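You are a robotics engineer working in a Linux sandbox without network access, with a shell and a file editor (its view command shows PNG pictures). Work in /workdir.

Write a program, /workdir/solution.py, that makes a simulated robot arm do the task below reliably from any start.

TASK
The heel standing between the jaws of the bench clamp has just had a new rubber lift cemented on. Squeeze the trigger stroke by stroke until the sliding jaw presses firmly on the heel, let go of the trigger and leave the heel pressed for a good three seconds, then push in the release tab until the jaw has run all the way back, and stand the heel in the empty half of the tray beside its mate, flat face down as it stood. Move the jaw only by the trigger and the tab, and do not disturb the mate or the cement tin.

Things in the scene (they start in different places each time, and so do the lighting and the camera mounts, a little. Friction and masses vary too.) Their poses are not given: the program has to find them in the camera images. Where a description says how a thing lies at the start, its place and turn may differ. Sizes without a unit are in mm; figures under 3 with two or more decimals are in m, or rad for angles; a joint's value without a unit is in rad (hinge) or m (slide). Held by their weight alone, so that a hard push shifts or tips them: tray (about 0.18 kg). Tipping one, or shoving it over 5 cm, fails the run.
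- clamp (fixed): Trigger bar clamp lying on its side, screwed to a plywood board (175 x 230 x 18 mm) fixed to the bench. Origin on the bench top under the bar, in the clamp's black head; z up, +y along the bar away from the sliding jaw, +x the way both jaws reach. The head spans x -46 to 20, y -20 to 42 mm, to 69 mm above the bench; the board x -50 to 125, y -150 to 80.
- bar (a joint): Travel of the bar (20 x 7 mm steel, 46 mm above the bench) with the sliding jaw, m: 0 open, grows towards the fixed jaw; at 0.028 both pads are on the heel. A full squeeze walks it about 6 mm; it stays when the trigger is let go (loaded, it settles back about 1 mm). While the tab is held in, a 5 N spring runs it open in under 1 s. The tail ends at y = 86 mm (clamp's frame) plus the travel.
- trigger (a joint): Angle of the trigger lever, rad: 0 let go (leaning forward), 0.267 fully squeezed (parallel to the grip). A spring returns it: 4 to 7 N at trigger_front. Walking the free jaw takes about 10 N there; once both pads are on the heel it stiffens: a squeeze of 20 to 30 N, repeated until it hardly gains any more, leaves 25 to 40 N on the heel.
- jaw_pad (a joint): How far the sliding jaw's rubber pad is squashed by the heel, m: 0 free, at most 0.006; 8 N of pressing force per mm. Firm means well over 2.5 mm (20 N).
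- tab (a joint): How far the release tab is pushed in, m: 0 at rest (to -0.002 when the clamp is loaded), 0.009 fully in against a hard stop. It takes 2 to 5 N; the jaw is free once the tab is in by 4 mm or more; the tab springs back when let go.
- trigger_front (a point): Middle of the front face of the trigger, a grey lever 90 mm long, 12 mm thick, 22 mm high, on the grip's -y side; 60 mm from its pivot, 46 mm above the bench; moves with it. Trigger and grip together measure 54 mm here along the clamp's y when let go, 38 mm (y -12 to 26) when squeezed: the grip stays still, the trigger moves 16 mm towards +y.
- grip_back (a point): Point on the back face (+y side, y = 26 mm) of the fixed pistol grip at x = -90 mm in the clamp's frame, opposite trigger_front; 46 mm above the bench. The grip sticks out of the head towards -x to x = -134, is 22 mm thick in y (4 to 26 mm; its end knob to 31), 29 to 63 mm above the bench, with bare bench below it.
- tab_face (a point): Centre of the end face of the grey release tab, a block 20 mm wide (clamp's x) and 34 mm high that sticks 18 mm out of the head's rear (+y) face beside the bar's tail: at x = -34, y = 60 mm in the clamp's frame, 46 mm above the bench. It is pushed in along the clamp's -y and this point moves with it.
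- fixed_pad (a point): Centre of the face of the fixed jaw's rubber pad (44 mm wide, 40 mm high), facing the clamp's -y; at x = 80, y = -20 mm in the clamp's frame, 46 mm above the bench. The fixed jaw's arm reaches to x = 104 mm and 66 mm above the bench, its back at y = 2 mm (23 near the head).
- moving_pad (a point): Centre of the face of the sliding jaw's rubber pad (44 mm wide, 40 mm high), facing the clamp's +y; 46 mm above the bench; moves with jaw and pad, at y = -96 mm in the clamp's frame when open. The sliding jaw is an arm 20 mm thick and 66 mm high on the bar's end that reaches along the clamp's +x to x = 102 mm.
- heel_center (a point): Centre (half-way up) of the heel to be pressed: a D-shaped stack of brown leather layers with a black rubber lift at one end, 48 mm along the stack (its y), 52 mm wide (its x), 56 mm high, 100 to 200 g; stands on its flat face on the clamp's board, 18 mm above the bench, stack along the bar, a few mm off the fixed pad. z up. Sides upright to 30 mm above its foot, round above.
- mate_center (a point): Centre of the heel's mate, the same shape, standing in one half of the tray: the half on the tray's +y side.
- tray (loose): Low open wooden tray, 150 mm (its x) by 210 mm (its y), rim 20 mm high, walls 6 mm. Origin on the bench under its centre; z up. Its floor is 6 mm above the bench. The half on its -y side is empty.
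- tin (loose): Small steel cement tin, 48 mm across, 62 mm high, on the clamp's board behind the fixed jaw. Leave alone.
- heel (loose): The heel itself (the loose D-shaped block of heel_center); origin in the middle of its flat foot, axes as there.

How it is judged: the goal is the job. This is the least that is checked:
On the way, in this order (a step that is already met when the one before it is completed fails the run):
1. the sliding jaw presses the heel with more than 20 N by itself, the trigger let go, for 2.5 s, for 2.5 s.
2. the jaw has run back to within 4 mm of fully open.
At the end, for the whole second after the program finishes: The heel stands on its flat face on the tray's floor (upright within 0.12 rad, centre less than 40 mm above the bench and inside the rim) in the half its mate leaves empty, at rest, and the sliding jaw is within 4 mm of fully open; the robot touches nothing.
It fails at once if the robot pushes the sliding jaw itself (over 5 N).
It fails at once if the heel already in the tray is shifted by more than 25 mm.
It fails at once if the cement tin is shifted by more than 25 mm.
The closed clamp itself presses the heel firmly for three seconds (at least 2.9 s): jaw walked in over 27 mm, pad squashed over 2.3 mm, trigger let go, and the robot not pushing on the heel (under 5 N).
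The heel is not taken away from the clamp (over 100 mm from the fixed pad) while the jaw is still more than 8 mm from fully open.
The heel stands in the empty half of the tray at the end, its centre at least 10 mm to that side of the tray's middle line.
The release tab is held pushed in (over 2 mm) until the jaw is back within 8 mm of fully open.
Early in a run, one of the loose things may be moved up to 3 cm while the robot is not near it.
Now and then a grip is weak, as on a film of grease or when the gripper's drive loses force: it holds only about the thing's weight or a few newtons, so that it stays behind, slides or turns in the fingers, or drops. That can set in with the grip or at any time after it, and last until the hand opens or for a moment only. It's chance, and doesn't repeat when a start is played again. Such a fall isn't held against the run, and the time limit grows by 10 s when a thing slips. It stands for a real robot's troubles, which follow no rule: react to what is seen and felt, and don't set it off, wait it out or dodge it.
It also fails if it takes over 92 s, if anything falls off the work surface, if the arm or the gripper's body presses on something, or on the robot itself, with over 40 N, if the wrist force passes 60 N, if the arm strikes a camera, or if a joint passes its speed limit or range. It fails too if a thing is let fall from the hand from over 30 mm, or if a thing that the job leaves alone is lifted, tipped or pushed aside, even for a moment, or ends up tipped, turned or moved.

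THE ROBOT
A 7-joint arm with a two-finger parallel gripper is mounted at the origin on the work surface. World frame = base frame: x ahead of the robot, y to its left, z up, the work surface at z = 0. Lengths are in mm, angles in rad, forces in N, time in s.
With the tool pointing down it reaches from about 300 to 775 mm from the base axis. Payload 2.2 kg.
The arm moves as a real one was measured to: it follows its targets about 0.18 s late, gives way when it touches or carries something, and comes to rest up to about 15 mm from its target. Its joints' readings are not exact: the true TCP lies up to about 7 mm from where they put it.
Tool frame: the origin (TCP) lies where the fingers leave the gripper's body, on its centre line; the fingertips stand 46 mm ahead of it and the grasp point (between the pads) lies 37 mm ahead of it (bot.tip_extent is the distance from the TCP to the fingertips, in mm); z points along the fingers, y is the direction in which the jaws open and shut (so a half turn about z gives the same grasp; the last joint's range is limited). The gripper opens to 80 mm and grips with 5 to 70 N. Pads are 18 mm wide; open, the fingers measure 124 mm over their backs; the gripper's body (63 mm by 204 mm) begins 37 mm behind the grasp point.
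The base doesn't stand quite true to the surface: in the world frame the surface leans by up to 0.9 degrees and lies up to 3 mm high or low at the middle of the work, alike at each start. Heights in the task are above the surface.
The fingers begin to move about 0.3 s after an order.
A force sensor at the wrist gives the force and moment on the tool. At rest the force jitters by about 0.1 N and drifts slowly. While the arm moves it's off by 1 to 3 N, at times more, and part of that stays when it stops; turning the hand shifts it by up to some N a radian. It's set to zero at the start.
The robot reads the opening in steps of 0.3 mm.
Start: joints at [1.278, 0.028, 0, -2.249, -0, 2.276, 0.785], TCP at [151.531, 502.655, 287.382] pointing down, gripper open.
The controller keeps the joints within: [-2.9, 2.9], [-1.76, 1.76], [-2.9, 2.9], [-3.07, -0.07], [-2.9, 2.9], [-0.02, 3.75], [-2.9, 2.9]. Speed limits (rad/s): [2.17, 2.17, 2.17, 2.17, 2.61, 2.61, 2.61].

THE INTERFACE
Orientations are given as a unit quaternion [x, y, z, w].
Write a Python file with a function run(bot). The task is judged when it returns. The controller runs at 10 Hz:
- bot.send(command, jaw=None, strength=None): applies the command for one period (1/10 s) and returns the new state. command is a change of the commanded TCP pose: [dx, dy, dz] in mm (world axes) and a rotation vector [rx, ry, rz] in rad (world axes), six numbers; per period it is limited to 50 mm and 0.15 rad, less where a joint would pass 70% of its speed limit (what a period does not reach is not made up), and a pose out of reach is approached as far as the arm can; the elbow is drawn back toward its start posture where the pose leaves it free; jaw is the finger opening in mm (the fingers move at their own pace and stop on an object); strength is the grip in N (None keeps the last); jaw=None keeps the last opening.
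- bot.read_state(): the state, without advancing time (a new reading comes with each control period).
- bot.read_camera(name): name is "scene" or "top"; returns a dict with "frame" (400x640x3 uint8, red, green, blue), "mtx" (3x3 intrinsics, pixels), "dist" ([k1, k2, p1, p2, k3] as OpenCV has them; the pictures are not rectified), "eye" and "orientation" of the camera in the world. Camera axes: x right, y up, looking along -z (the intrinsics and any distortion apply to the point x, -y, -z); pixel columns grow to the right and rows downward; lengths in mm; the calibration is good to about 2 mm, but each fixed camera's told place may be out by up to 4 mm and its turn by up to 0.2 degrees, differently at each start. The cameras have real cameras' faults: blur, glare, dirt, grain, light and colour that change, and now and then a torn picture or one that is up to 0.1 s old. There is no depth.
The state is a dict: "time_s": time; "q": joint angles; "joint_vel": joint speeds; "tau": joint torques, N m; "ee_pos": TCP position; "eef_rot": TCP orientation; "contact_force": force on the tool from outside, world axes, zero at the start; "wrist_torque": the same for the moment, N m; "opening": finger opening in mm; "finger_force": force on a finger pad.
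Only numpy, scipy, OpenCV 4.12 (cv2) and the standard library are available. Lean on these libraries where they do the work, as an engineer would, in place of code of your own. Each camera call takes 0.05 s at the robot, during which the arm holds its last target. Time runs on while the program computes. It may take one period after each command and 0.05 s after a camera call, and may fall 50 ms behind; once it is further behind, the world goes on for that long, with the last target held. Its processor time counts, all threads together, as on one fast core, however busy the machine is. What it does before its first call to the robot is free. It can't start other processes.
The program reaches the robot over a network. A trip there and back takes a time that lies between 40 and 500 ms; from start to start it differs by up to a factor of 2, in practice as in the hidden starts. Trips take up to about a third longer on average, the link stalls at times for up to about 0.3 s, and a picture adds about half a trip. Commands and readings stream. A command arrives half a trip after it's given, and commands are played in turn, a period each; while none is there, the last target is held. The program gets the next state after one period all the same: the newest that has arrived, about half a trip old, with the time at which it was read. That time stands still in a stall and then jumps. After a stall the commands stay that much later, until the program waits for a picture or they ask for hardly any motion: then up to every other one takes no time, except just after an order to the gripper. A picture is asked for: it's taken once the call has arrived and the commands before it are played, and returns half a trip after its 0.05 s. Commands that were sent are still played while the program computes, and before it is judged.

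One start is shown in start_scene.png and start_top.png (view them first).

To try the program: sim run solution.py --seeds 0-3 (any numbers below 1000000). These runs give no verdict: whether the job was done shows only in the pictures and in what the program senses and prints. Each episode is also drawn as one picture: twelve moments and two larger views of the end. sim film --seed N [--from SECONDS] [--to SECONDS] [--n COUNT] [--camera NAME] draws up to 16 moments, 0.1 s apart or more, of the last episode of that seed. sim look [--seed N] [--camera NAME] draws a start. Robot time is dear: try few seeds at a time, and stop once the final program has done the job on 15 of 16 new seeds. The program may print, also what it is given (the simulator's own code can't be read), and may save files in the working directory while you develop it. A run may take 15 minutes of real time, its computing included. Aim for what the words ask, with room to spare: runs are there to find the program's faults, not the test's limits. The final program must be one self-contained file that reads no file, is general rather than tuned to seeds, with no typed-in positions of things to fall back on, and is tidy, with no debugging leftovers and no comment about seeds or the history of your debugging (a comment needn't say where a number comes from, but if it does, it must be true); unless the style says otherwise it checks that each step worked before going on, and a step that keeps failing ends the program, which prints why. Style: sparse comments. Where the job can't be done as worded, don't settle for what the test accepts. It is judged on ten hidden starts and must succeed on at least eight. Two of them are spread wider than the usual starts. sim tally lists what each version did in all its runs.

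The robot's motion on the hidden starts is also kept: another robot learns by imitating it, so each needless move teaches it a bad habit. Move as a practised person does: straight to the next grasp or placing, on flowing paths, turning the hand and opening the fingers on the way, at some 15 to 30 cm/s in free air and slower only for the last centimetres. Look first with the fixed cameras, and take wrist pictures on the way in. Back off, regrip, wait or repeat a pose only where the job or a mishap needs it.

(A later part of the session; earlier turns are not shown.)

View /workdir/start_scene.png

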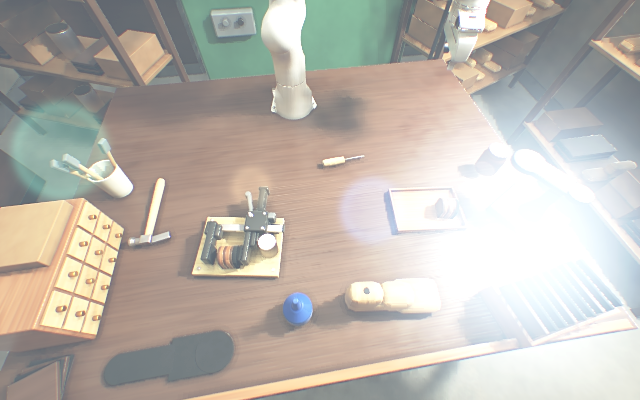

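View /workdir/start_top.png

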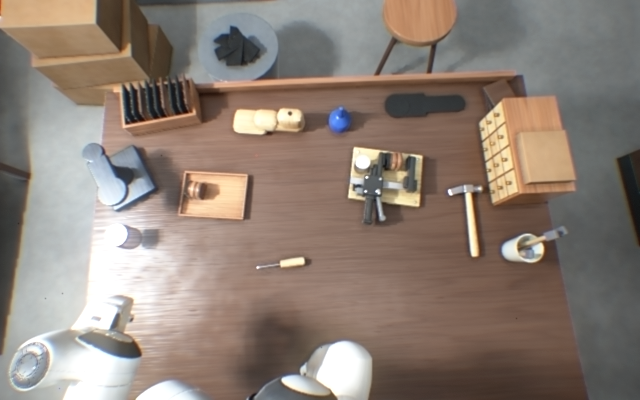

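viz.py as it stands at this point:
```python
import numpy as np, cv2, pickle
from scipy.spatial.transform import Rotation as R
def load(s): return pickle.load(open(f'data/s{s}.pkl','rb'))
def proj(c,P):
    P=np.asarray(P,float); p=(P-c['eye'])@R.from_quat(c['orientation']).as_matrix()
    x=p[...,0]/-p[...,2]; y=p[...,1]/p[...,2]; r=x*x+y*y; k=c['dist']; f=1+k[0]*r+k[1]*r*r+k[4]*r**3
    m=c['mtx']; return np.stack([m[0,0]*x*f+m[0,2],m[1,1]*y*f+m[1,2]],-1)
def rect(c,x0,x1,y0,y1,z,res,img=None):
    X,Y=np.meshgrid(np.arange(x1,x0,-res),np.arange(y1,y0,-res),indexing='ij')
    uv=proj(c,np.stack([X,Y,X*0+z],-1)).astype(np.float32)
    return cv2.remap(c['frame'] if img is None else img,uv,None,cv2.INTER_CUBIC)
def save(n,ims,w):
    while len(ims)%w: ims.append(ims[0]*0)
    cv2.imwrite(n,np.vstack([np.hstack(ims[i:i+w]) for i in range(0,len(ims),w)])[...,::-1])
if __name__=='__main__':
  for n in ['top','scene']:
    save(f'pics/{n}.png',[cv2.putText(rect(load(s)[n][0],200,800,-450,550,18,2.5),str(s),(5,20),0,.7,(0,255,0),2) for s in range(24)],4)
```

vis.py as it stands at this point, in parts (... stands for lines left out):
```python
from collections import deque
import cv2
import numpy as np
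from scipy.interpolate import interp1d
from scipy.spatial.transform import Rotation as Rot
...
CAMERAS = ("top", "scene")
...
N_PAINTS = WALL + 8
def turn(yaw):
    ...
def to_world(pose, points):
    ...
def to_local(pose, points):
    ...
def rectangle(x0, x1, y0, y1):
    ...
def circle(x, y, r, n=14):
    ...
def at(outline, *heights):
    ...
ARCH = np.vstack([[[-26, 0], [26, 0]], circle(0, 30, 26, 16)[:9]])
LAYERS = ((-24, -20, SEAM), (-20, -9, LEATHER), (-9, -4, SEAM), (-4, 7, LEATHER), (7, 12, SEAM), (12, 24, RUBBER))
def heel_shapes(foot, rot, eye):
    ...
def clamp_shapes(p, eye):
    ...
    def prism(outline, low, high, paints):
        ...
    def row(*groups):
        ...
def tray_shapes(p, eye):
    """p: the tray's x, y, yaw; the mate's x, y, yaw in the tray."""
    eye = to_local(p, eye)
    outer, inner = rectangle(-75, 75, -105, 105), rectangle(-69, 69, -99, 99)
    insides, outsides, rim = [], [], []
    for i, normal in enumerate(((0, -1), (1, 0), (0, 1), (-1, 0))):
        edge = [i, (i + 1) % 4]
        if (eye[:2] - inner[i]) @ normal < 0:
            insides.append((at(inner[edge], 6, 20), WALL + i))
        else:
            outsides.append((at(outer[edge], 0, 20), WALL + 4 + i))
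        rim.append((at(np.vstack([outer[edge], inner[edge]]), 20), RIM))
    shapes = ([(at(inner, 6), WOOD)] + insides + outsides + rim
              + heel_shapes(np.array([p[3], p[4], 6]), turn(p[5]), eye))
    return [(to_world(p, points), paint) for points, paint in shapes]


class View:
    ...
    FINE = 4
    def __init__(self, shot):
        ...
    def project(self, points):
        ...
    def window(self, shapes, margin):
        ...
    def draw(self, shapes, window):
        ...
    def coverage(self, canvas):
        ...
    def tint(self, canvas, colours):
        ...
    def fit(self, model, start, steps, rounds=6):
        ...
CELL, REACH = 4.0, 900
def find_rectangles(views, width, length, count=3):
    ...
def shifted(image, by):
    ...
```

```bash
cd /workdir; cat > solution.py <<'E'
"""Press a heel in a trigger clamp, release the clamp and stand the heel in the tray. Units: mm, rad, N, s."""
from collections import deque
from itertools import product

import cv2
import numpy as np
from scipy.interpolate import interp1d
from scipy.spatial.transform import Rotation as Rot

cv2.setNumThreads(1)
UP = np.array([0.0, 0.0, 1.0])


class Failure(Exception):
    pass


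# ---------------------------------------------------------------- geometry

def turn(yaw):
    c, s = np.cos(yaw), np.sin(yaw)
    return np.array([[c, -s, 0], [s, c, 0], [0, 0, 1]])


def to_world(pose, points):
    return np.asarray(points, float) @ turn(pose[2]).T + [pose[0], pose[1], 0]


def to_local(pose, points):
    return (np.asarray(points, float) - [pose[0], pose[1], 0]) @ turn(pose[2])


def pointing_down(yaw):
    return Rot.from_euler("ZX", [yaw, np.pi])


def rectangle(x0, x1, y0, y1):
    return np.array([[x0, y0], [x1, y0], [x1, y1], [x0, y1]], float)


def circle(x, y, r, n=14):
    a = np.arange(n) * 2 * np.pi / n
    return np.column_stack([x + r * np.cos(a), y + r * np.sin(a)])


def at(outline, *heights):
    points = np.empty((len(heights), len(outline), 3))
    points[..., :2] = outline
    points[..., 2] = np.array(heights)[:, None]
    return points.reshape(-1, 3)


def lattice(*axes):
    return np.array(list(product(*axes)), float)


# ---------------------------------------------------------------- models
# A model is a list of convex shapes, (points, paint), in drawing order for a given eye.

(BENCH, WOOD, WOOD_SIDE, SHADE, BLACK, BLACK_SIDE, STEEL, GREY, GREY_SIDE, LID, CAN,
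 RUBBER, LEATHER, SEAM, BUTT, RIM, WALL) = range(17)
N_PAINTS = WALL + 8
ARCH = np.vstack([[[-26, -28], [26, -28]], circle(0, 2, 26, 16)[:9]])
LAYERS = ((-24, -20, SEAM), (-20, -10, LEATHER), (-10, -5, SEAM), (-5, 6, LEATHER), (6, 13, SEAM), (13, 24, RUBBER))


def heel_slice(outline, *ys):
    return at(outline, *ys)[:, [0, 2, 1]]


def heel_shapes(centre, yaw, eye):
    side = ((eye - centre) @ turn(yaw))[1]
    shapes = [(heel_slice(ARCH, a, b), paint)
              for a, b, paint in sorted(LAYERS, key=lambda layer: -abs((layer[0] + layer[1]) / 2 - side))]
    if side < -24:
        shapes.append((heel_slice(ARCH, -24), BUTT))
    return [(points @ turn(yaw).T + centre, paint) for points, paint in shapes]


def heel_faces():
    faces = [(heel_slice(ARCH, -24), np.array([0, -1, 0]), SEAM), (heel_slice(ARCH, 24), np.array([0, 1, 0]), RUBBER)]
    for p, q in zip(ARCH, np.roll(ARCH, -1, 0)):
        normal = np.array([q[1] - p[1], 0, p[0] - q[0]]) / np.linalg.norm(q - p)
        faces += [(heel_slice([p, q], a, b)[[0, 1, 3, 2]], normal, paint) for a, b, paint in LAYERS]
    return faces


HEEL_FACES, HEEL_CORNERS = heel_faces(), heel_slice(ARCH, -24, 24)


def prism(outline, low, high, paints):
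    return [(at(outline, low, high), paints[1]), (at(outline, high), paints[0])]


def far_first(eye, *groups):
    return [shape for _, group in sorted(groups, key=lambda g: -abs(g[0] - eye)) for shape in group]


def clamp_shapes(p, eye, with_heel=True):
    """p: the clamp's x, y, yaw; the bar's travel; the heel's x, y, yaw and the tin's x, y on the clamp."""
    t = p[3]
    eye = to_local(p, eye)
    black, grey, steel = (BLACK, BLACK_SIDE), (GREY, GREY_SIDE), (STEEL, GREY_SIDE)
    lever = rectangle(-90, -12, -6, 6) @ turn(0.267)[:2, :2].T + [-30, -6]
    screws = [(at(circle(x, y, 4, 8), 70), STEEL) for x, y in ((10, 32), (10, -11), (-37, 32), (-32, -8))]
    handle = far_first(
        eye[1],
        (15, prism(rectangle(-128, -46, 4, 26), 29, 63, black) + prism(rectangle(-134, -124, 2, 31), 29, 63, black)),
        (-15, prism(lever, 35, 57, grey) + prism(circle(-116, -31, 9), 35, 57, grey)))
    spine = far_first(
        eye[1],
        (60, prism(rectangle(-44, -24, 42, 60), 29, 63, grey) + prism(rectangle(-10, 10, 42, 86 + t), 43, 50, steel)),
        (11, prism(rectangle(-46, 20, -20, 42), 18, 69, black) + screws),
        (-50, prism(rectangle(-10, 10, -88 + t, -20), 43, 50, steel)),
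        (-110 + t, prism(rectangle(-16, 24, -128 + t, -88 + t), 30, 60, black)))
    spine.append((at(rectangle(-16, 22, -123 + t, -103 + t), 66), BLACK))
    jaws = far_first(
        eye[1],
        (50, prism(circle(p[7], p[8], 24), 18, 80, (LID, CAN))),
        (12, prism(rectangle(20, 56, 2, 21), 28, 62, black)),
        (-5, prism(rectangle(20, 104, -13, 2), 26, 66, black)),
        (-17, prism(rectangle(58, 102, -20, -13), 26, 66, black)),
        (-48, heel_shapes(np.array([p[4], p[5], 46]), p[6], eye) if with_heel else []),
        (-100 + t, prism(rectangle(58, 102, -104 + t, -96 + min(t, 28)), 26, 66, black)),
        (-114 + t, prism(rectangle(20, 102, -123 + t, -103 + t), 26, 66, black)))
    shapes = (prism(rectangle(-50, 125, -150, 80), 0, 18, (WOOD, WOOD_SIDE))
              + [(at(rectangle(-10, 85, -105 + t, -10), 18), SHADE)]
              + far_first(eye[0], (-90, handle), (-13, spine), (64, jaws)))
    return [(to_world(p, points), paint) for points, paint in shapes]


def tray_shapes(p, eye):
    """p: the tray's x, y, yaw; the mate's x, y, yaw in the tray."""
    eye = to_local(p, eye)
    outer, inner = rectangle(-75, 75, -105, 105), rectangle(-69, 69, -99, 99)
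    insides, outsides, rim = [], [], []
    for i, normal in enumerate(((0, -1), (1, 0), (0, 1), (-1, 0))):
        edge = [i, (i + 1) % 4]
        if (eye[:2] - inner[i]) @ normal < 0:
            insides.append((at(inner[edge], 6, 20), WALL + i))
        else:
            outsides.append((at(outer[edge], 0, 20), WALL + 4 + i))
        rim.append((at(np.vstack([outer[edge], inner[edge]]), 20), RIM))
    shapes = [(at(inner, 6), WOOD)] + insides + outsides + rim + heel_shapes(np.array([p[3], p[4], 34]), p[5], eye)
    return [(to_world(p, points), paint) for points, paint in shapes]


# ---------------------------------------------------------------- the arm

LINKS = ((0, 333, 0), (0, 0, -1), (0, 316, 1), (82.5, 0, 1), (-82.5, 384, -1), (0, 0, 1), (88, 0, 1))
JOINT_LOW = np.array([-2.9, -1.76, -2.9, -3.07, -2.9, -0.02, -2.9])
JOINT_HIGH = np.array([2.9, 1.76, 2.9, -0.07, 2.9, 3.75, 2.9])
JOINT_STIFFNESS, TOOL_STIFFNESS = np.diag([40, 30, 50, 25, 35, 25, 10]), np.diag([750, 750, 750, 15, 15, 15])
DRY_FRICTION, DRAG = np.array([0.6, 1.6, 0, 2.0, 0, 0.2, 0]), np.array([0, 3.0, 0, 2.2, 0, 0, 0])
PERIOD, ACCELERATION, TURN_RATE = 0.1, 500.0, 1.2
TCP_TO_GRASP, WRIST_TO_GRASP = 37 * UP, 210
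# Points on the fingers and the palm, about the grasp point.
HAND = np.vstack([lattice((-9, 9), (-48, -40, 40, 48), (9,)), lattice((-10, 10), (-56, 56), (-12,)),
                  lattice((-28, 0, 28), np.linspace(-100, 100, 11), (-40,))])


def joints(q):
    """Origins and axes of the joints, and the tool's rotation matrix."""
    origin, rot, origins, axes = np.zeros(3), np.eye(3), [], []
    for (a, d, twist), angle in zip(LINKS, q):
        origin = origin + a * rot[:, 0]
        rot = rot @ [[1, 0, 0], [0, 1 - abs(twist), -twist], [0, twist, 1 - abs(twist)]] @ turn(angle)
        origin = origin + d * rot[:, 2]
        origins.append(origin)
        axes.append(rot[:, 2])
    return np.array(origins), np.array(axes), rot @ turn(-np.pi / 4)


def kinematics(q):
    """The grasp point, the tool's rotation and the Jacobian (m, rad)."""
    origins, axes, rot = joints(q)
    point = origins[-1] + WRIST_TO_GRASP * axes[-1]
    return point, Rot.from_matrix(rot), np.vstack([np.cross(axes, point - origins).T / 1000, axes.T])


def reach(q, point, rot):
    """The joint angles after moving to a pose, or None if it is out of reach."""
    for left in (8, 7, 6, 5, 4, 3, 2, 1, 1, 1):
        here, now, jacobian = kinematics(q)
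        error = np.r_[(point - here) / 1000, (rot * now.inv()).as_rotvec()]
        q = q + jacobian.T @ np.linalg.solve(jacobian @ jacobian.T + 1e-3 * np.eye(6), error / left)
    within = np.all((q > JOINT_LOW + 0.12) & (q < JOINT_HIGH - 0.12)) and q[3] < -0.75
    return q if within and np.linalg.norm(error) < 0.01 else None


def robot_shapes(q):
    origins, axes, rot = joints(q)
    point = origins[-1] + WRIST_TO_GRASP * axes[-1]
    ball = lattice(*[(-1, -0.3, 0.3, 1)] * 3)
    ball /= np.linalg.norm(ball, axis=1, keepdims=True)
    limbs = ((origins[1], origins[3], 115), (origins[3], origins[4], 100), (origins[4], origins[6] - 40 * axes[6], 65),
             (origins[6], origins[6] + 120 * axes[6], 55))
    boxes = (lattice((-36, 36), (-108, 108), (-110, -33)),
             lattice((-14, 14), (30, 64), (-37, 12)), lattice((-14, 14), (-64, -30), (-37, 12)))
    return [np.vstack([a + r * ball, b + r * ball]) for a, b, r in limbs] + [box @ rot.T + point for box in boxes]


def timed_path(points, angle, speed, corner, end_speed, end_length):
    """Samples, one per period, of a path with rounded corners, and the share of the hand's turn done at each."""
    points = np.array(points, float)
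    knots = [points[0]]
    u = np.linspace(0, 1, 200)[:, None]
    for a, b, c in zip(points, points[1:], points[2:]):
        before, after = (b + (n - b) * min(0.5, corner / (np.linalg.norm(n - b) + 1e-6)) for n in (a, c))
        knots.extend((1 - u) ** 2 * before + 2 * u * (1 - u) * b + u ** 2 * after)
    knots = np.array(knots + [points[-1]])
    length = np.r_[0, np.cumsum(np.linalg.norm(np.diff(knots, axis=0), axis=1) + 1e-4)]
    s, ds = np.linspace(0, length[-1], int(length[-1] / 3) + 5, retstep=True)
    path = interp1d(length, knots, axis=0)(s)
    first, last = (min(0.6 * np.linalg.norm(points[i] - points[i - 1]), 55, s[-1] / 3) for i in (1, -1))
    u = np.clip((s - 0.6 * first) / (s[-1] - 0.6 * first - last), 0, 1)
    turned = (u + u * u * (3 - 2 * u)) / 2
    bend = np.linalg.norm(np.gradient(np.gradient(path, ds, axis=0), ds, axis=0), axis=1)
    v = np.minimum.reduce([np.where(s > s[-1] - end_length, end_speed, speed), np.sqrt(ACCELERATION / (bend + 1e-9)),
                           TURN_RATE / (angle * np.gradient(turned, ds) + 1e-9)])
    v[0] = v[-1] = 0
    v = np.sqrt((v ** 2 + 2 * ACCELERATION * np.abs(s - s[:, None])).min(1))
    t = np.r_[0, np.cumsum(2 * ds / (v[1:] + v[:-1]))]
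    ticks = np.linspace(0, t[-1], int(np.ceil(t[-1] / PERIOD)) + 1)[1:]
    return interp1d(t, path, axis=0)(ticks), np.interp(ticks, t, turned)


class Arm:
    """Streams poses of the grasp point, leading the arm by its friction and trimming off what error is left."""

    def __init__(self, bot):
        self.bot = bot
        self.read(bot.read_state())
        self.goal, self.rot = self.pos, self.true_rot
        self.sent = self.pos - self.rot.apply(TCP_TO_GRASP)
        self.velocity, self.trim, self.sliding = np.zeros(3), np.zeros(3), np.zeros(7)
        self.trail = deque([self.goal] * 9, maxlen=9)
        self.order = {}

    def read(self, state):
        self.time, self.q = state["time_s"], np.array(state["q"])
        self.true_rot = Rot.from_quat(state["eef_rot"])
        self.pos = state["ee_pos"] + self.true_rot.apply(TCP_TO_GRASP)
        self.force, self.torque = np.array(state["contact_force"]), np.array(state["wrist_torque"])
        self.opening, self.pinch = state["opening"], state["finger_force"]

    def fingers(self, jaw, strength=None):
        """The order goes out with the next step."""
        self.order = {"jaw": jaw, "strength": strength}

    def step(self, goal=None, rot=None, trim=0.0):
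        """One period. Returns whether a new reading came."""
        goal = self.goal if goal is None else goal
        rot = self.rot if rot is None else rot
        swing = (rot * self.rot.inv()).as_rotvec()
        jacobian = kinematics(self.q)[2]
        dq = np.linalg.pinv(jacobian, 0.01) @ np.r_[(goal - self.goal) / 1000, swing]
        self.sliding = np.clip(self.sliding + np.clip(dq / 0.004, -0.7, 0.7), -1, 1)
        stiffness = jacobian.T @ TOOL_STIFFNESS @ jacobian + JOINT_STIFFNESS
        lead = 1000 * jacobian[:3] @ np.linalg.solve(stiffness, DRY_FRICTION * self.sliding + DRAG * dq / PERIOD)
        target = goal + lead + self.trim - rot.apply(TCP_TO_GRASP)
        then, there = self.time, self.pos
        self.read(self.bot.send(np.r_[target - self.sent, swing], **self.order))
        self.goal, self.rot, self.sent, self.order = goal, rot, target, {}
        fresh = self.time > then + 0.04
        if fresh:
            self.velocity = (self.pos - there) / (self.time - then)
            # Measured against the recent path, so that lag along it is not taken for error.
            errors = interp1d(range(9), np.array(self.trail), axis=0)(np.linspace(0, 8, 161)) - self.pos
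            error = errors[np.linalg.norm(errors, axis=1).argmin()]
            gain = trim / (1 + (np.linalg.norm(self.velocity) / 150) ** 2)
            self.trim = np.clip(self.trim + gain * np.clip(error, -8, 8), -15, 15)
        self.trail.append(goal)
        return fresh

    def wait(self, seconds):
        for _ in range(round(seconds / PERIOD)):
            self.step()

    def follow(self, points, rot=None, speed=280, corner=50, end_speed=80, end_length=30, settle=0.0):
        """Moves through the points without halting, yielding at each new reading."""
        start = self.rot
        swing = ((start if rot is None else rot) * start.inv()).as_rotvec()
        path, turned = timed_path([self.goal, *points], np.linalg.norm(swing), speed, corner, end_speed, end_length)
        for goal, share in zip(path, turned):
            if self.step(goal, Rot.from_rotvec(share * swing) * start, trim=0.17):
                yield
        for _ in range(round(settle / PERIOD)):
            if self.step(trim=0.17):
                yield
                if np.linalg.norm(self.pos - self.goal) < 5:
                    break

    def move(self, points, rot=None, **options):
        for _ in self.follow(points, rot, **options):
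            pass

    def stalled(self, strength, below):
        """Waits for closing fingers to stop. Returns whether they press with their strength."""
        still = 0
        for _ in range(30):
            before = self.opening
            if self.step():
                still = still + 1 if self.opening < below and abs(self.opening - before) < 0.5 else 0
                if still and self.pinch > 0.8 * strength:
                    return True
                if still > 4:
                    break
        return False

    def straddle(self, route, point, rot, **options):
        """Brings the open fingers down on both sides of a thing; sidesteps if one of them lands on it."""
        ahead, across = rot.apply(UP), rot.apply([0, 1, 0])
        for _ in range(4):
            free = self.force
            for _ in self.follow([*route, point], rot, settle=0.8, **options):
                if np.linalg.norm(self.pos - point) > 50 or self.velocity @ ahead < -10:
                    free = self.force
                elif (free - self.force) @ ahead > 7:
                    break
            if (point - self.pos) @ ahead < 9:
                return point
            push = self.force - free
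            moment = self.torque - np.cross(ahead * WRIST_TO_GRASP / 1000, self.force)
            point = point + 8 * np.sign(np.cross(push, moment) @ across) * across
            self.move([self.pos - 15 * ahead])
            route = [point + ((self.goal - point) @ ahead) * ahead]
        raise Failure("a finger keeps landing on something")


# ---------------------------------------------------------------- seeing

CAMERAS = ("top", "scene")
FINE, CELL = 4, 4.0
# Hue counts for more than brightness, which shadows change.
HUE_FIRST = (2 * np.eye(3) - 1 / 3).astype(np.float32)
RESTING = [Rot.from_rotvec(np.pi / 2 * np.array(axis)) for axis in ((0, 0, 0), (1, 0, 0), (-1, 0, 0), (0, 1, 0), (0, -1, 0))]


def fill(canvas, uv, value):
    cv2.fillConvexPoly(canvas, cv2.convexHull(np.rint(uv * 16).astype(np.int32)), value, cv2.LINE_8, 4)


def soften(image):
    return cv2.GaussianBlur(image.astype(np.float32), (5, 5), 0.9)


def shrink(canvas):
    return soften(cv2.resize(canvas, None, fx=1 / FINE, fy=1 / FINE, interpolation=cv2.INTER_AREA))


def sample(image, uv):
    return cv2.remap(image, uv.astype(np.float32), None, cv2.INTER_LINEAR, borderMode=cv2.BORDER_REPLICATE)


class View:
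    """One picture, its calibration and the part of it that the robot leaves clear."""

    def __init__(self, shot, q, shift):
        self.image = cv2.GaussianBlur(shot["frame"].astype(np.float32), (5, 5), 0.6)
        self.eye = np.asarray(shot["eye"], float) + shift
        self.rot = Rot.from_quat(shot["orientation"]).as_matrix() * [1, -1, -1]
        self.mtx, self.dist = np.asarray(shot["mtx"]), shot["dist"]
        self.clear = np.ones(self.image.shape[:2], np.float32)
        for points in robot_shapes(q):
            fill(self.clear, self.project(points), 0)

    def project(self, points):
        p = (points - self.eye) @ self.rot
        xy = p[..., :2] / np.maximum(p[..., 2:], 30)
        r = np.minimum((xy ** 2).sum(-1, keepdims=True), 2)
        k1, k2, _, _, k3 = self.dist
        return xy * (1 + r * (k1 + r * (k2 + r * k3))) * np.diag(self.mtx)[:2] + self.mtx[:2, 2]


class Patch:
    """The part of a view around a model, for comparing with drawings of it."""

    def __init__(self, view, around):
        uv, size = view.project(around), view.image.shape[1::-1]
        self.view = view
        self.low = np.clip(uv.min(0) - 4, 0, np.subtract(size, 8)).astype(int)
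        high = np.clip(uv.max(0) + 5, self.low + 8, size).astype(int)
        self.box = np.s_[self.low[1]:high[1], self.low[0]:high[0]]
        self.seen, self.shape = view.image[self.box].reshape(-1, 3), view.clear[self.box].shape
        near = np.zeros(self.shape, np.float32)
        fill(near, uv - self.low, 1)
        self.weight = self.near = (cv2.dilate(near, np.ones((9, 9))) * view.clear[self.box]).ravel() + 1e-6

    def draw(self, shapes):
        canvas = np.zeros(np.multiply(self.shape, FINE), np.uint8)
        uv = (self.view.project(np.vstack([s[0] for s in shapes])) - self.low + 0.5) * FINE - 0.5
        for piece, (_, paint) in zip(np.split(uv, np.cumsum([len(s[0]) for s in shapes])), shapes):
            fill(canvas, piece, paint)
        return canvas

    def match(self, shapes):
        """Solves for the paints' colours. Returns the error in each pixel."""
        h, w = self.shape
        cell = (np.arange(h * w).reshape(h, w) * N_PAINTS).repeat(FINE, 0).repeat(FINE, 1)
        count = np.bincount((cell + self.draw(shapes)).ravel(), minlength=h * w * N_PAINTS)
        cover = soften(count.reshape(h, w, -1)).reshape(h * w, -1) / FINE ** 2
        weighted, mean = cover.T * self.weight, np.average(self.seen, 0, self.near)
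        self.colours = np.linalg.solve(weighted @ cover + 0.05 * np.eye(N_PAINTS), weighted @ self.seen + 0.05 * mean)
        error = (self.seen - cover @ self.colours) @ HUE_FIRST
        size = (error ** 2).sum(1)
        self.noise = np.average(size, weights=self.near) + 30
        self.weight = self.near / (1 + size / (2 * self.noise))
        spread = np.average((((self.seen - mean) @ HUE_FIRST) ** 2).sum(1), weights=self.near) + 30
        self.score = 1 - self.noise / spread
        return error

    def paint(self, shapes):
        table = np.zeros((256, 1, 3), np.uint8)
        table[:N_PAINTS, 0] = np.clip(self.colours, 0, 255)
        return shrink(cv2.applyColorMap(self.draw(shapes), table)).reshape(-1, 3) @ HUE_FIRST


def corners(shapes):
    return np.vstack([points for points, _ in shapes])


def fit(views, model, start, steps, rounds=6, around=None):
    """Gauss-Newton fit of a model to pictures; a step of 0 holds that parameter.
    Returns the share of the pictures' variance that is explained, and the parameters."""
    p, steps = np.array(start, float), np.array(steps, float)
    nudges = np.diag(steps)[steps > 0]
    patches = [Patch(view, corners(model(p, view.eye)) if around is None else around) for view in views]
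    for _ in range(rounds):
        normal, pull = 0.05 * np.eye(len(nudges)), 0
        for patch in patches:
            eye = patch.view.eye
            error = patch.match(model(p, eye))
            slopes = np.array([(patch.paint(model(p + d, eye)) - patch.paint(model(p - d, eye))).ravel() / 2
                               for d in nudges])
            weighted = slopes * patch.weight.repeat(3) / patch.noise
            normal, pull = normal + weighted @ slopes.T, pull + weighted @ error.ravel()
        move = np.linalg.solve(normal, pull)
        p += np.clip(1.4 * move, -2.5, 2.5) @ nudges
        if np.abs(move).max() < 0.12:
            break
    for patch in patches:
        patch.match(model(p, patch.view.eye))
    return np.average([patch.score for patch in patches], weights=[patch.near.sum() for patch in patches]), p


def best(results):
    return max(results, key=lambda result: result[0])


def likeliest(views, model, starts, around=None):
    return best(fit(views, model, start, np.zeros(len(start)), 0, around) for start in starts)[1]


def find_rectangles(views, size, xs, ys, yaws, count):
    """Likeliest poses of a rectangle some 19 mm above the bench, from its edges."""
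    x, y = np.meshgrid(np.arange(*xs, CELL), np.arange(*ys, CELL))
    grid = np.dstack([x, y, np.full(x.shape, 19.0)])
    slopes = []
    for view in views:
        uv = view.project(grid)
        flat = cv2.GaussianBlur(sample(view.image, uv)[..., :2].mean(2), (0, 0), 0.7)
        slope = np.dstack([cv2.Sobel(flat, -1, 1, 0), cv2.Sobel(flat, -1, 0, 1)])
        steep = np.linalg.norm(slope, axis=2)
        slopes.append(slope * (sample(view.clear, uv) / (steep + cv2.blur(steep, (15, 15)) + 20))[..., None])

    def shifted(image, by):
        return np.roll(image, np.rint(by[::-1] / CELL).astype(int), (0, 1))

    scores = []
    for yaw in yaws:
        ex, ey = turn(yaw)[:2, :2].T
        score = 1
        for normal, along, (gap, span) in ((ex, ey, size), (ey, ex, size[::-1])):
            edge = sum(np.abs(cv2.transform(s, normal[None])) - np.abs(cv2.transform(s, along[None])) for s in slopes)
            line = sum(shifted(edge, along * d) for d in np.linspace(-0.45, 0.45, 12) * span) / 12
            for side in (-0.5, 0.5):
                score = score * np.maximum(shifted(line, normal * side * gap) + 0.05, 0.02)
        scores.append(score)
    score, yaw = np.max(scores, 0), yaws[np.argmax(scores, 0)]
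    poses = []
    for _ in range(count):
        i = np.unravel_index(score.argmax(), score.shape)
        poses.append(np.array([x[i], y[i], yaw[i]]))
        score[np.hypot(x - x[i], y - y[i]) < 120] = 0
    return poses


class Relief:
    """Heights of the known things over the bench."""

    def __init__(self, shapes):
        self.map = np.zeros((1000, 1000), np.uint8)
        for points, _ in sorted(shapes, key=lambda shape: shape[0][:, 2].max()):
            fill(self.map, points[:, :2] / 2 + 500, int(points[:, 2].max()))
        self.grown = {}

    def height(self, points, margin):
        if margin not in self.grown:
            self.grown[margin] = cv2.dilate(self.map, np.ones((margin + 1, margin + 1), np.uint8))
        cell = np.clip(np.rint(points[..., :2] / 2 + 500).astype(int), 0, 999)
        return self.grown[margin][cell[..., 1], cell[..., 0]].astype(float)


class HeelEvidence:
    """Tells how much better one view is explained by a heel in some pose than by the scene without it."""

    def __init__(self, view, earlier, colours, shapes, around):
        self.view, self.colours = view, np.clip(colours, 0, 255)
        self.image = view.image @ HUE_FIRST
        patch = Patch(view, around)
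        seen = view.image[patch.box]
        patch.match(shapes)
        error = (patch.match(shapes) ** 2).sum(1).reshape(patch.shape)
        for old in earlier:
            image, known = old.image[patch.box], old.clear[patch.box] * view.clear[patch.box] > 0
            if known.sum() > 200:
                image = image * np.median((seen[known] + 5) / (image[known] + 5), 0)
                change = (((seen - image) @ HUE_FIRST) ** 2).sum(2)
                error = np.where(known, np.minimum(error, change), error)
        self.floor = (0.1 * np.linalg.norm(self.colours[LEATHER])) ** 2 + np.median(error)
        self.odd = np.zeros(view.clear.shape, np.float32)
        self.odd[patch.box] = np.log1p(error / self.floor)

    def blob(self, centres):
        cloud = lattice(*[(-16, 0, 16)] * 3)
        return sample(self.odd * self.view.clear, self.view.project(centres[:, None] + cloud)).mean(1)

    def gain(self, centres, rot):
        middle, matrix = centres.mean(0), rot.as_matrix()
        origin = self.view.project(middle)
        canvas = np.zeros((40 * FINE, 40 * FINE, 4), np.uint8)
        for points, normal, paint in HEEL_FACES:
            normal = matrix @ normal
            if normal @ (self.view.eye - middle) > 0:
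                uv = (self.view.project(points @ matrix.T + middle) - origin + 20.5) * FINE - 0.5
                fill(canvas, uv, (*(self.colours[paint] * (0.65 + 0.45 * normal[2])), 255))
        sprite = shrink(canvas)
        rows, columns = np.nonzero(sprite[..., 3] > 140)
        colour = sprite[rows, columns, :3] * 255 / sprite[rows, columns, 3:] @ HUE_FIRST
        uv = self.view.project(centres)[:, None] + np.column_stack([columns, rows]) - 20
        miss = np.log1p(((sample(self.image, uv) - colour) ** 2).sum(2) / (3 * self.floor))
        return ((sample(self.odd, uv) - miss) * sample(self.view.clear, uv)).sum(1) / len(rows)


class Scene:
    """Where the clamp, the tray and the things on them are."""

    def __init__(self, bot):
        self.bot, self.shifts = bot, np.zeros((len(CAMERAS), 3))
        for _ in range(3):
            views = self.look()
            if self.find_clamp(views) and self.find_tray(views):
                break
        else:
            raise Failure("cannot make out the clamp and the tray")
        self.align(views)
        self.earlier = []
        self.remember(views)

    def look(self):
        return [View(self.bot.read_camera(name), self.bot.read_state()["q"], shift)
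                for name, shift in zip(CAMERAS, self.shifts)]

    @staticmethod
    def search(views, size):
        poses = find_rectangles(views, size, (130, 920), (-640, 640), np.radians(np.arange(-90, 90, 4)), 2)
        return [pose + [0, 0, flip] for pose in poses for flip in (0, np.pi)]

    def find_clamp(self, views):
        starts = [[*to_world(board, [-37.5, 35, 0])[:2], board[2], 5, 80, -50, 0, 72, 52]
                  for board in self.search(views, (175, 230))]
        score, self.clamp = fit(views, clamp_shapes, likeliest(views, clamp_shapes, starts),
                                [1.5, 1.5, 0.015, 2, 2, 2, 0, 3, 3], 3)
        return score > 0.35

    def find_tray(self, views):
        starts = [[*pose, x, 52, 0] for pose in self.search(views, (150, 210)) for x in (-24, -8, 8, 24)
                  if np.linalg.norm(pose[:2] - self.clamp[:2]) > 130]
        if not starts:
            return False
        score, self.tray = fit(views, tray_shapes, likeliest(views, tray_shapes, starts), [2, 2, 0.02, 3, 3, 0], 3)
        return score > 0.25

    def align(self, views):
        """Shifts the cameras' told places so that they agree on the clamp, and notes the heel's colours."""
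        poses = np.array([fit([view], clamp_shapes, self.clamp, [1.5, 1.5, 0.015] + [0] * 6, 4)[1] for view in views])
        self.clamp = poses.mean(0)
        self.shifts[:, :2] = self.clamp[:2] - poses[:, :2]
        self.colours = []
        for view, shift in zip(views, self.shifts):
            view.eye += shift
            shapes = clamp_shapes(self.clamp, view.eye)
            patch = Patch(view, corners(shapes))
            patch.match(shapes)
            self.colours.append(patch.colours)

    def remember(self, views):
        """Keeps pictures taken with the heel in the clamp as a record of everything else."""
        centre, rot = self.heel_in_clamp()
        for view in views:
            fill(view.clear, view.project(centre + rot.apply(1.25 * HEEL_CORNERS)), 0)
        self.earlier.append(views)

    def heel_in_clamp(self):
        return to_world(self.clamp, [*self.clamp[4:6], 46]), Rot.from_euler("z", self.clamp[2] + self.clamp[6])

    def vary(self, views, index, values, around):
        starts = np.tile(self.clamp, (len(values), 1))
        starts[:, index] = values
        around = to_world(self.clamp, around)
        self.clamp = fit(views, clamp_shapes, likeliest(views, clamp_shapes, starts, around),
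                         2 * np.eye(9)[index], 3, around)[1]
        return self.clamp[index]

    def measure_travel(self, views):
        return self.vary(views, 3, range(0, 36, 4), lattice((-15, 105), (-135, -70), (40, 66)))

    def measure_pressed_heel(self, views):
        self.vary(views, 4, range(50, 116, 6), lattice((25, 125), (-64, -28), (40, 66)))

    def track_tray(self, views):
        x, y, yaw = self.tray[:3]
        found = find_rectangles(views, (150, 210), (x - 180, x + 180), (y - 180, y + 180),
                                yaw + np.radians(np.arange(-16, 17, 4)), 1)[0]
        starts = [self.tray] + [np.r_[found, self.tray[3:]]] * int(np.hypot(found[0] - x, found[1] - y) < 50)
        around = to_world(self.tray, lattice((-100, 100), (-130, 130), (20,)))
        self.tray = fit(views, tray_shapes, likeliest(views, tray_shapes, starts, around), [2, 2, 0.02, 3, 3, 0], 3)[1]

    def fixtures(self, eye):
        return tray_shapes(self.tray, eye) + clamp_shapes(self.clamp, eye, with_heel=False)

    def relief(self):
        return Relief(self.fixtures(1000 * UP))

    def find_heel(self, near, radius, trust_upright):
        """The loose heel's centre and rotation, however it lies."""
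        around = np.r_[near[:2], 0] + lattice((-radius - 50, radius + 50), (-radius - 50, radius + 50), (0, 110))
        evidence = [HeelEvidence(view, earlier, colours, self.fixtures(view.eye), around)
                    for view, earlier, colours in zip(self.look(), zip(*self.earlier), self.colours)]

        def match(centres, rot):
            gain = sum(e.gain(centres, rot) for e in evidence)
            lean = np.arccos(min(np.abs(rot.as_matrix()[2]).max(), 1))
            return gain.max() - 0.4 * lean, centres[gain.argmax()], rot

        offsets = np.arange(-radius, radius + 1, CELL)
        spots = np.r_[near[:2], 0] + lattice(offsets, offsets, (26,))
        spots[:, 2] += self.relief().height(spots, 12)
        blob = sum(e.blob(spots) for e in evidence)
        guesses = []
        for _ in range(3):
            distance = np.linalg.norm((spots - spots[blob.argmax()])[:, :2], axis=1)
            guesses += [match(spots[distance < 22][::2], Rot.from_euler("z", yaw) * rest)
                        for rest in RESTING[:3] for yaw in np.arange(8) * np.pi / 4]
            blob[distance < 35] = -1
        spots = spots[np.linalg.norm((spots - best(guesses)[1])[:, :2], axis=1) < 13]
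        results = []
        for rest in RESTING:
            result = best(match(spots, Rot.from_euler("z", yaw) * rest) for yaw in np.arange(20) * np.pi / 10)
            for size in (0.25, 0.16, 0.08):
                centres = result[1] + lattice(*[(-12 * size, 0, 12 * size)] * 3)
                swings = size * np.vstack([np.zeros(3), np.eye(3), -np.eye(3)])
                result = best([match(centres, Rot.from_rotvec(swing) * result[2]) for swing in swings])
            results.append((result[0] + trust_upright * (rest is RESTING[0]), *result[1:]))
        score, centre, rot = best(results)
        return (centre, rot) if score > 0.25 else None


# ---------------------------------------------------------------- the job

BENCH_HEIGHT = 4.0  # as the arm reads it, found by touch
SQUEEZE, HOLD_STRENGTH = 29.0, 40.0
PRESS_TIME = 3.5
OVER_CLAMP = 125.0
PLACE = np.array([0.0, -48.0, 34.0])


class Job:
    def __init__(self, bot):
        self.scene = Scene(bot)
        self.arm = Arm(bot)
        self.offset = BENCH_HEIGHT * UP  # from a place as seen to the same place as the arm reads it
        self.let_go_at = 0.0

    def on_clamp(self, *point):
        return to_world(self.scene.clamp, point) + self.offset

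    def hand_on_clamp(self):
        return to_local(self.scene.clamp, self.arm.pos - self.offset)

    def reach_trigger(self):
        arm = self.arm
        above = self.on_clamp(-90, -2, 125)
        via = (arm.goal + above) / 2
        via[:2] *= max(1, 450 / np.hypot(*via[:2]))  # swing round the base
        if arm.goal[2] < above[2]:
            via = np.r_[arm.goal[:2], above[2]]
        aim = self.on_clamp(-90, -2, 45)
        self.offset += arm.straddle([via, above], aim, pointing_down(self.scene.clamp[2]), corner=250) - aim

    def pump(self):
        """Strokes the trigger until two full-strength squeezes in a row stop short at the same place."""
        arm, along = self.arm, turn(self.scene.clamp[2])[:, 1]
        previous = 0.0
        for stroke in range(14):
            arm.fingers(30, SQUEEZE)
            if stroke == 0:
                arm.move([self.on_clamp(-90, 2, 45)])
            for _ in range(12):
                arm.step()
                if arm.opening > 61:
                    break
            strong = arm.stalled(SQUEEZE, 61)
            if strong and arm.opening < 35:
                raise Failure("the fingers missed the trigger")
            if strong and arm.opening > 41 and abs(arm.opening - previous) < 1.3:
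                # One finger lies on the back of the grip, which tells where the clamp is along its bar.
                self.offset += np.clip(self.hand_on_clamp()[1] + arm.opening / 2 - 26, -12, 12) * along
                return
            if strong:
                previous = arm.opening
            arm.fingers(70)
            arm.wait(0.5)
        raise Failure("the clamp does not tighten")

    def let_go_and_go_to_tab(self):
        arm = self.arm
        arm.fingers(80)
        for _ in range(20):
            arm.step()
            if arm.opening > 56:
                break
        else:
            raise Failure("the fingers do not let go of the trigger")
        self.let_go_at = arm.time + 0.2
        arm.move([self.on_clamp(-90, 0, 112), self.on_clamp(-37, 130, 112), self.on_clamp(-37, 130, 50)],
                 corner=35, settle=0.6)

    def press_heel(self):
        scene = self.scene
        for _ in range(2):
            self.reach_trigger()
            self.pump()
            self.let_go_and_go_to_tab()
            scene.clamp[5:7] = -44, 0  # the jaw squares the heel against the fixed pad
            for _ in range(2):
                views = scene.look()
                if scene.measure_travel(views) > 25:
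                    scene.measure_pressed_heel(views)
                    scene.remember(views)
                    while self.arm.time < self.let_go_at + PRESS_TIME - 0.5:  # reaching the tab takes the rest
                        self.arm.step()
                    return
        raise Failure("the jaw is not on the heel")

    def release_jaw(self):
        """Pushes the tab to its stop with the back of a finger and holds it until the jaw is seen open."""
        arm, along = self.arm, turn(self.scene.clamp[2])[:, 1]
        free = arm.force
        for push in (7, 10, 13, 16):
            for _ in arm.follow([self.on_clamp(-37, 70, 50)], end_speed=40, end_length=100):
                if (arm.force - free) @ along > push + 5 * (self.hand_on_clamp()[1] > 111):
                    break
            arm.wait(0.5)
            if any(self.scene.measure_travel(self.scene.look()) < 3.5 for _ in range(2)):
                return
        raise Failure("the jaw does not run back")

    def plan(self, centre, rot):
        """Chooses how to hold the heel so that it can be both picked up and stood in the tray.
        Returns the grasp point and the hand's rotation in the heel's frame, and the heel's turn in the tray."""
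        scene, relief = self.scene, self.scene.relief()
        spot = to_world(scene.tray, PLACE)

        def hand_pose(middle, lie, point, hold):
            point, hand = middle + lie.apply(point), lie * hold
            sweep = np.vstack([point + hand.apply(HAND - back * UP) for back in (0, 20, 40)])
            clash = np.maximum(relief.height(sweep, 4) + 2 - sweep[:, 2], 0).max()
            return point, hand, 0.3 * clash + 3 * np.arccos(np.clip(-hand.apply(UP)[2], -1, 1)) ** 2

        options = []
        for quarter, tilt in product(range(4), np.radians([0, -20, 20, -35, 35, -45, 45, -55, 55])):
            hold = pointing_down(quarter * np.pi / 2) * Rot.from_euler("y", tilt)
            ahead = hold.apply(UP)
            point = ahead * (32 + (HEEL_CORNERS @ ahead).min())
            pick = hand_pose(centre, rot, point, hold)
            for yaw in np.array([0, 1, -1, 2]) * np.pi / 2:
                put = hand_pose(spot, Rot.from_euler("z", scene.tray[2] + yaw), point, hold)
                swings = (pick[1] * self.arm.rot.inv()).magnitude() + (put[1] * pick[1].inv()).magnitude()
                options.append((pick[2] + put[2] + 0.3 * swings + 0.3 * (yaw != 0), pick, put, (point, hold, yaw)))
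        feasible = []
        for cost, pick, put, grasp in sorted(options, key=lambda option: option[0])[:40]:
            if cost > 12 or len(feasible) > 2:
                break
            q_pick = reach(self.arm.q, *pick[:2])
            q_put = None if q_pick is None else reach(q_pick, *put[:2])
            if q_put is not None:
                feasible.append((-cost - 0.1 * max(abs(q_pick[6]), abs(q_put[6])), grasp))
        if not feasible:
            raise Failure("the heel lies where the hand cannot pick it up")
        return best(feasible)[1]

    def pick(self, route, centre, rot, grasp):
        arm = self.arm
        point, hand = centre + rot.apply(grasp[0]) + self.offset, rot * grasp[1]
        ahead = hand.apply(UP)
        if ahead[2] < -0.95:
            route = route + [point - max(OVER_CLAMP + BENCH_HEIGHT - point[2], 70) * ahead]
        else:
            route = route + [np.r_[(point - 70 * ahead)[:2], max(OVER_CLAMP, point[2] + 80)], point - 70 * ahead]
        arm.straddle(route, point, hand)
        for attempt in range(3):
            arm.fingers(30, HOLD_STRENGTH)
            arm.step()
            if attempt == 0 and np.linalg.norm(point[:2] - self.scene.tray[:2]) > 200:
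                self.scene.track_tray(self.scene.look())
            if arm.stalled(HOLD_STRENGTH, 70):
                return arm.opening > 44
            if arm.opening < 36:
                break
            self.open_hand(72)
        return False

    def open_hand(self, enough):
        self.arm.fingers(80)
        for _ in range(20):
            self.arm.step()
            if self.arm.opening > enough:
                return
        raise Failure("the fingers do not open")

    def carry(self, grasp):
        """Takes the heel to the tray and lowers it until it stands. Returns False if it is lost on the way."""
        arm, scene = self.arm, self.scene
        stand = Rot.from_euler("z", scene.tray[2] + grasp[2])
        point, hand = to_world(scene.tray, PLACE) + stand.apply(grasp[0]) + BENCH_HEIGHT * UP, stand * grasp[1]
        tilted = min(-hand.apply(UP)[2], -arm.rot.apply(UP)[2]) < 0.95
        height = scene.relief().height(np.linspace(arm.goal, point, 60), 50).max() + (70 if tilted else 54)
        height = max(height, arm.goal[2] + 45, point[2] + 60)
        lifted = np.r_[arm.goal[:2], height]
        if np.linalg.norm(self.hand_on_clamp()[:2] - scene.clamp[4:6]) < 10:
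            lifted -= 8 * turn(scene.clamp[2])[:, 1]  # off the fixed pad
        width, loads = arm.opening, deque([arm.force[2]], maxlen=6)
        for _ in arm.follow([lifted, np.r_[point[:2], height], point - 26 * UP], hand,
                            corner=90, end_speed=40, end_length=36, settle=0.8):
            if arm.opening < width - 12:
                return False
            gap = np.linalg.norm(arm.pos - point)
            if gap > 35:
                loads.append(arm.force[2])
            elif arm.force[2] - np.median(loads) > (2.5 if arm.velocity[2] > -20 else 6):
                arm.step(np.r_[arm.goal[:2], arm.pos[2] - 3])
                return True
        raise Failure("the heel finds no floor in the tray")

    def withdraw(self):
        arm = self.arm
        self.open_hand(min(arm.opening + 6, 74))
        ahead = arm.rot.apply(UP)
        if ahead[2] < -0.95:
            arm.move([arm.goal - 100 * ahead], end_length=0, settle=0.3)
        else:
            arm.move([arm.goal - 60 * ahead, arm.goal - 60 * ahead + 70 * UP], self.level(), end_length=0, settle=0.3)

    def level(self):
        across = self.arm.rot.apply([0, 1, 0])
        return pointing_down(np.arctan2(across[0], -across[1]))

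    def look_for_heel(self, near):
        """Draws the hand up and aside, out of the cameras' way, and searches around where the heel was lost."""
        arm = self.arm
        arm.fingers(80)
        outward = np.r_[near[:2], 0] / np.hypot(*near[:2])
        for side in (1, -1):
            swing = side * 0.4 * (1 if near[1] < 40 else -1)
            aside = turn(swing) @ outward * max(np.hypot(*near[:2]) - 150, 380) + 200 * UP
            arm.move([np.r_[arm.goal[:2], max(arm.goal[2] + 20, 150)], aside], self.level(), end_length=0, settle=0.5)
            found = self.scene.find_heel(near, 160, 0.03)
            if found:
                return found
        raise Failure("the heel was lost and is nowhere to be seen")

    def stands_in_tray(self, centre, rot):
        x, y, _ = to_local(self.scene.tray, centre)
        return rot.apply(UP)[2] > 0.95 and abs(x) < 46 and -78 < y < -16

    def put_heel_in_tray(self):
        arm = self.arm
        heel = self.scene.heel_in_clamp()
        route = [self.on_clamp(-37, 126, 54), self.on_clamp(-37, 126, OVER_CLAMP)]
        for _ in range(5):
            grasp = self.plan(*heel)
            held = self.pick(route, *heel, grasp)
            placed = held and self.carry(grasp)
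            near, route, heel = arm.pos, [], None
            if placed or not held:
                self.withdraw()
            if placed:
                heel = self.scene.find_heel(near, 32, 0.25)
            if not (heel and self.stands_in_tray(*heel)):
                heel = self.look_for_heel(near)
            if self.stands_in_tray(*heel):
                return
        raise Failure("the heel will not stand in the tray")


def run(bot):
    try:
        job = Job(bot)
        job.press_heel()
        job.release_jaw()
        job.put_heel_in_tray()
        print("done: the heel was pressed and stands in the tray")
    except Failure as failure:
        print("stopped:", failure)
E
cat > dev_trace.py <<'E'


def _wrap(cls,name,show):
    f=getattr(cls,name)
    def g(self,*a,**k):
        r=f(self,*a,**k); b=self.bot if hasattr(self,'bot') else self.arm.bot
        print('%.1f'%b.read_state()['time_s'],name,show(self,r,a)); return r
    setattr(cls,name,g)
np.set_printoptions(precision=2,suppress=True,linewidth=200,legacy='1.25')
_wrap(Scene,'align',lambda s,r,a:(s.clamp,s.tray))
_wrap(Arm,'straddle',lambda s,r,a:(s.pos-r,'sidestep' if np.any(r!=a[1]) else '',s.trim))
_wrap(Job,'pump',lambda s,r,a:(round(s.arm.opening,1),s.hand_on_clamp(),s.offset))
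_wrap(Scene,'vary',lambda s,r,a:(a[1],round(r,1)))
_wrap(Job,'release_jaw',lambda s,r,a:(s.hand_on_clamp(),s.arm.force))
_wrap(Job,'pick',lambda s,r,a:(r,round(s.arm.opening,1),s.arm.force,s.scene.tray,a[3][1].as_euler('ZYX')))
_wrap(Job,'carry',lambda s,r,a:(r,round(s.arm.opening,1),to_local(s.scene.tray,s.arm.pos),s.arm.force))
_wrap(Scene,'find_heel',lambda s,r,a:r and (to_local(s.tray,r[0]),r[1].as_matrix()[2],r[1].as_matrix()[0]))
E
cat > mk.sh <<'E'
sed 's/^        score, centre, rot = best(results)/        print("   classes",np.array([r[0] for r in results]))\n&/' solution.py | cat - dev_trace.py dev_tail.py $1 > dev.py
E
sh mk.sh; cat > t3.py <<'E'
from solution import *; from viz import load; import time
np.set_printoptions(precision=2,suppress=True,linewidth=220)
class B:
    def __init__(s,d): s.d=d
    def read_camera(s,n): return s.d[n][0]
    def read_state(s): return {'q':[1.278, 0.028, 0, -2.249, -0, 2.276, 0.785]}
H=[]
for s in range(24):
    t=time.time();sc=Scene(B(load(s)));t=time.time()-t;V=sc.look();c=sc.clamp.copy();h=[]
    a=fit(V,clamp_shapes,c,c*0,0)[0],fit(V,tray_shapes,sc.tray,sc.tray*0,0)[0],max(fit(V,tray_shapes,[*sc.tray[:2],sc.tray[2]+np.pi,x,52,0],sc.tray*0,0)[0] for x in(-24,-8,8,24))
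    for v in ([V[0]],[V[1]],V):
        sc.clamp=c.copy();sc.measure_pressed_heel(v);h+=[sc.clamp[4],sc.measure_travel(v)]
    H.append(h);print(s,c,sc.tray,np.array(a),np.array(h),round(t,2))
H=np.array(H);print(H.mean(0),H.std(0),(H[:,0]-H[:,2]).std())
E
OMP_NUM_THREADS=1 python3 t3.py
```

```text
0 [510.37 -44.48  -0.51   5.42  86.66 -50.39   0.    66.    50.32] [617.31 187.37  -0.2   24.67  56.15   0.  ] [0.66 0.63 0.44] [83.37  6.05 85.3   3.73 84.67  5.49] 1.31
1 [ 503.9  -168.51    0.15    8.07   77.03  -53.04    0.     68.6    51.98] [550.82 397.2   -0.04 -26.03  50.74   0.  ] [0.78 0.7  0.51] [72.62  8.33 78.34  7.97 75.89  8.1 ] 1.21
2 [ 570.35 -200.07   -0.66    7.47   83.58  -50.35    0.     61.77   50.8 ] [401.83 349.84   0.08  22.66  54.68   0.  ] [0.73 0.7  0.54] [83.06  9.04 84.49  4.84 84.2   9.15] 1.25
3 [ 518.62 -114.8    -0.15    7.08   76.27  -52.18    0.     75.5    49.82] [433.99 352.11   0.28 -11.53  56.32   0.  ] [0.72 0.64 0.47] [74.04  7.71 79.73  9.16 74.83  8.13] 1.13
4 [586.09 -31.22  -0.3    7.04  84.45 -51.18   0.    79.53  53.48] [476.75 274.36  -0.08  25.69  57.75   0.  ] [0.73 0.74 0.61] [77.88  7.93 83.98  8.   82.7   7.96] 1.17
5 [ 591.45 -139.07   -0.62    1.7    78.    -53.17    0.     63.62   51.82] [611.07 224.3    0.21  -7.69  53.67   0.  ] [0.66 0.63 0.47] [70.53  0.96 79.39  3.81 77.95  3.29] 1.23
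6 [ 546.77 -148.14   -0.08    3.64   88.97  -49.62    0.     73.17   53.  ] [562.99 355.21   0.18 -23.72  53.99   0.  ] [0.76 0.61 0.48] [85.05  4.1  89.35  3.81 87.43  3.95] 0.93
7 [602.49 -19.51  -0.36   1.43  81.35 -49.68   0.    76.06  52.95] [478.39 220.21   0.03  30.52  54.28   0.  ] [0.67 0.6  0.46] [73.9   1.94 79.76  1.24 78.71  1.5 ] 1.23
8 [ 542.37 -104.29    0.03    9.08   85.67  -52.22    0.     65.19   48.88] [495.82 276.86  -0.05 -14.16  56.48   0.  ] [0.72 0.7  0.53] [80.94  9.57 86.55 11.23 85.83 10.49] 1.12
9 [515.9  -78.17  -0.11   3.8   81.32 -52.4    0.    84.64  48.77] [355.77 238.01   0.17 -21.24  46.87   0.  ] [0.66 0.58 0.44] [80.81  4.13 82.69  4.04 81.94  4.07] 1.1
10 [ 594.52 -174.23   -0.14    7.09   83.    -53.82    0.     64.9    54.54] [432.66 244.83   0.26 -21.32  52.58   0.  ] [0.73 0.72 0.55] [76.46  8.32 84.37  7.71 80.77  8.11] 1.16
11 [537.58 -63.23  -0.56  -1.45  81.81 -50.65   0.    82.34  52.08] [416.43 350.66   0.17  10.24  54.25   0.  ] [0.64 0.51 0.39] [74.85 -0.84 78.75 -0.63 77.94 -0.83] 0.83
12 [591.72 -46.09  -0.12   3.54  76.84 -54.28   0.    80.52  53.54] [585.49 215.47  -0.04 -26.97  49.47   0.  ] [0.7  0.55 0.47] [75.45  2.7  78.48  5.21 77.9   3.94] 0.85
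13 [628.05  -7.46   0.01   4.07  72.2  -47.74   0.    81.1   53.41] [581.52 389.71  -0.06  -1.18  48.54   0.  ] [0.66 0.71 0.49] [73.21  3.94 73.47  5.66 73.35  5.27] 0.9
14 [ 506.1  -224.54    0.24   -0.83   78.05  -51.44    0.     65.42   53.06] [598.02 241.16   0.01 -21.74  51.28   0.  ] [0.68 0.6  0.48] [77.71 -1.07 79.82 -0.05 78.43 -0.55] 1.38
15 [ 571.79 -110.84   -0.05    2.79   79.99  -54.51    0.     64.51   54.58] [484.69 379.15   0.23  -6.84  51.04   0.  ] [0.75 0.79 0.58] [73.51  3.17 80.67  3.75 79.84  3.62] 1.17
16 [ 523.51 -221.32    0.11    0.56   82.72  -53.38    0.     76.86   49.06] [543.35 308.59   0.28   8.86  49.04   0.  ] [0.71 0.7  0.53] [75.43  0.14 83.14  3.64 80.63  1.14] 1.17
17 [ 493.84 -185.34   -0.08    5.64   83.71  -53.04    0.     77.93   49.49] [494.55 379.17  -0.28  10.18  50.33   0.  ] [0.69 0.65 0.46] [75.05  7.69 79.97  5.21 77.09  5.79] 1.17
18 [ 620.15 -118.23   -0.41   -0.25   87.32  -51.29    0.     66.58   49.4 ] [519.27 255.66  -0.28   5.73  55.14   0.  ] [0.71 0.58 0.46] [80.26  0.02 87.06  0.82 86.68  0.3 ] 1.16
19 [564.59 -51.42  -0.52   0.21  79.62 -49.86   0.    61.18  51.67] [401.9  332.14   0.07  -3.88  54.11   0.  ] [0.7  0.69 0.49] [74.92  1.22 79.01 -0.11 77.91  0.29] 1.13
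20 [ 510.43 -230.55   -0.4     2.15   82.94  -55.35    0.     75.01   51.24] [457.73 270.04   0.18  16.25  46.68   0.  ] [0.68 0.68 0.54] [78.51  3.71 81.82  0.99 80.1   3.46] 1.16
21 [537.01   7.47  -0.46  -2.29  85.9  -48.62   0.    81.52  50.87] [653.23 283.27   0.11 -14.84  49.86   0.  ] [0.63 0.77 0.57] [78.46 -1.13 85.24 -2.33 81.83 -1.56] 1.25
22 [ 543.27 -211.31    0.13    5.61   81.54  -50.35    0.     76.3    46.39] [561.07 383.65   0.18   7.32  50.05   0.  ] [0.71 0.57 0.48] [78.19  6.86 80.09  7.87 79.02  7.41] 1.26
23 [ 559.91 -132.74   -0.38    5.73   85.98  -48.58    0.     75.17   52.86] [594.56 239.21  -0.07   6.26  54.47   0.  ] [0.69 0.72 0.55] [78.62  7.4  85.96  5.21 85.32  5.79] 1.22
[77.2   4.25 81.98  4.2  80.46  4.35] [3.62 3.47 3.56 3.34 3.71 3.37] 2.335865332925786
```

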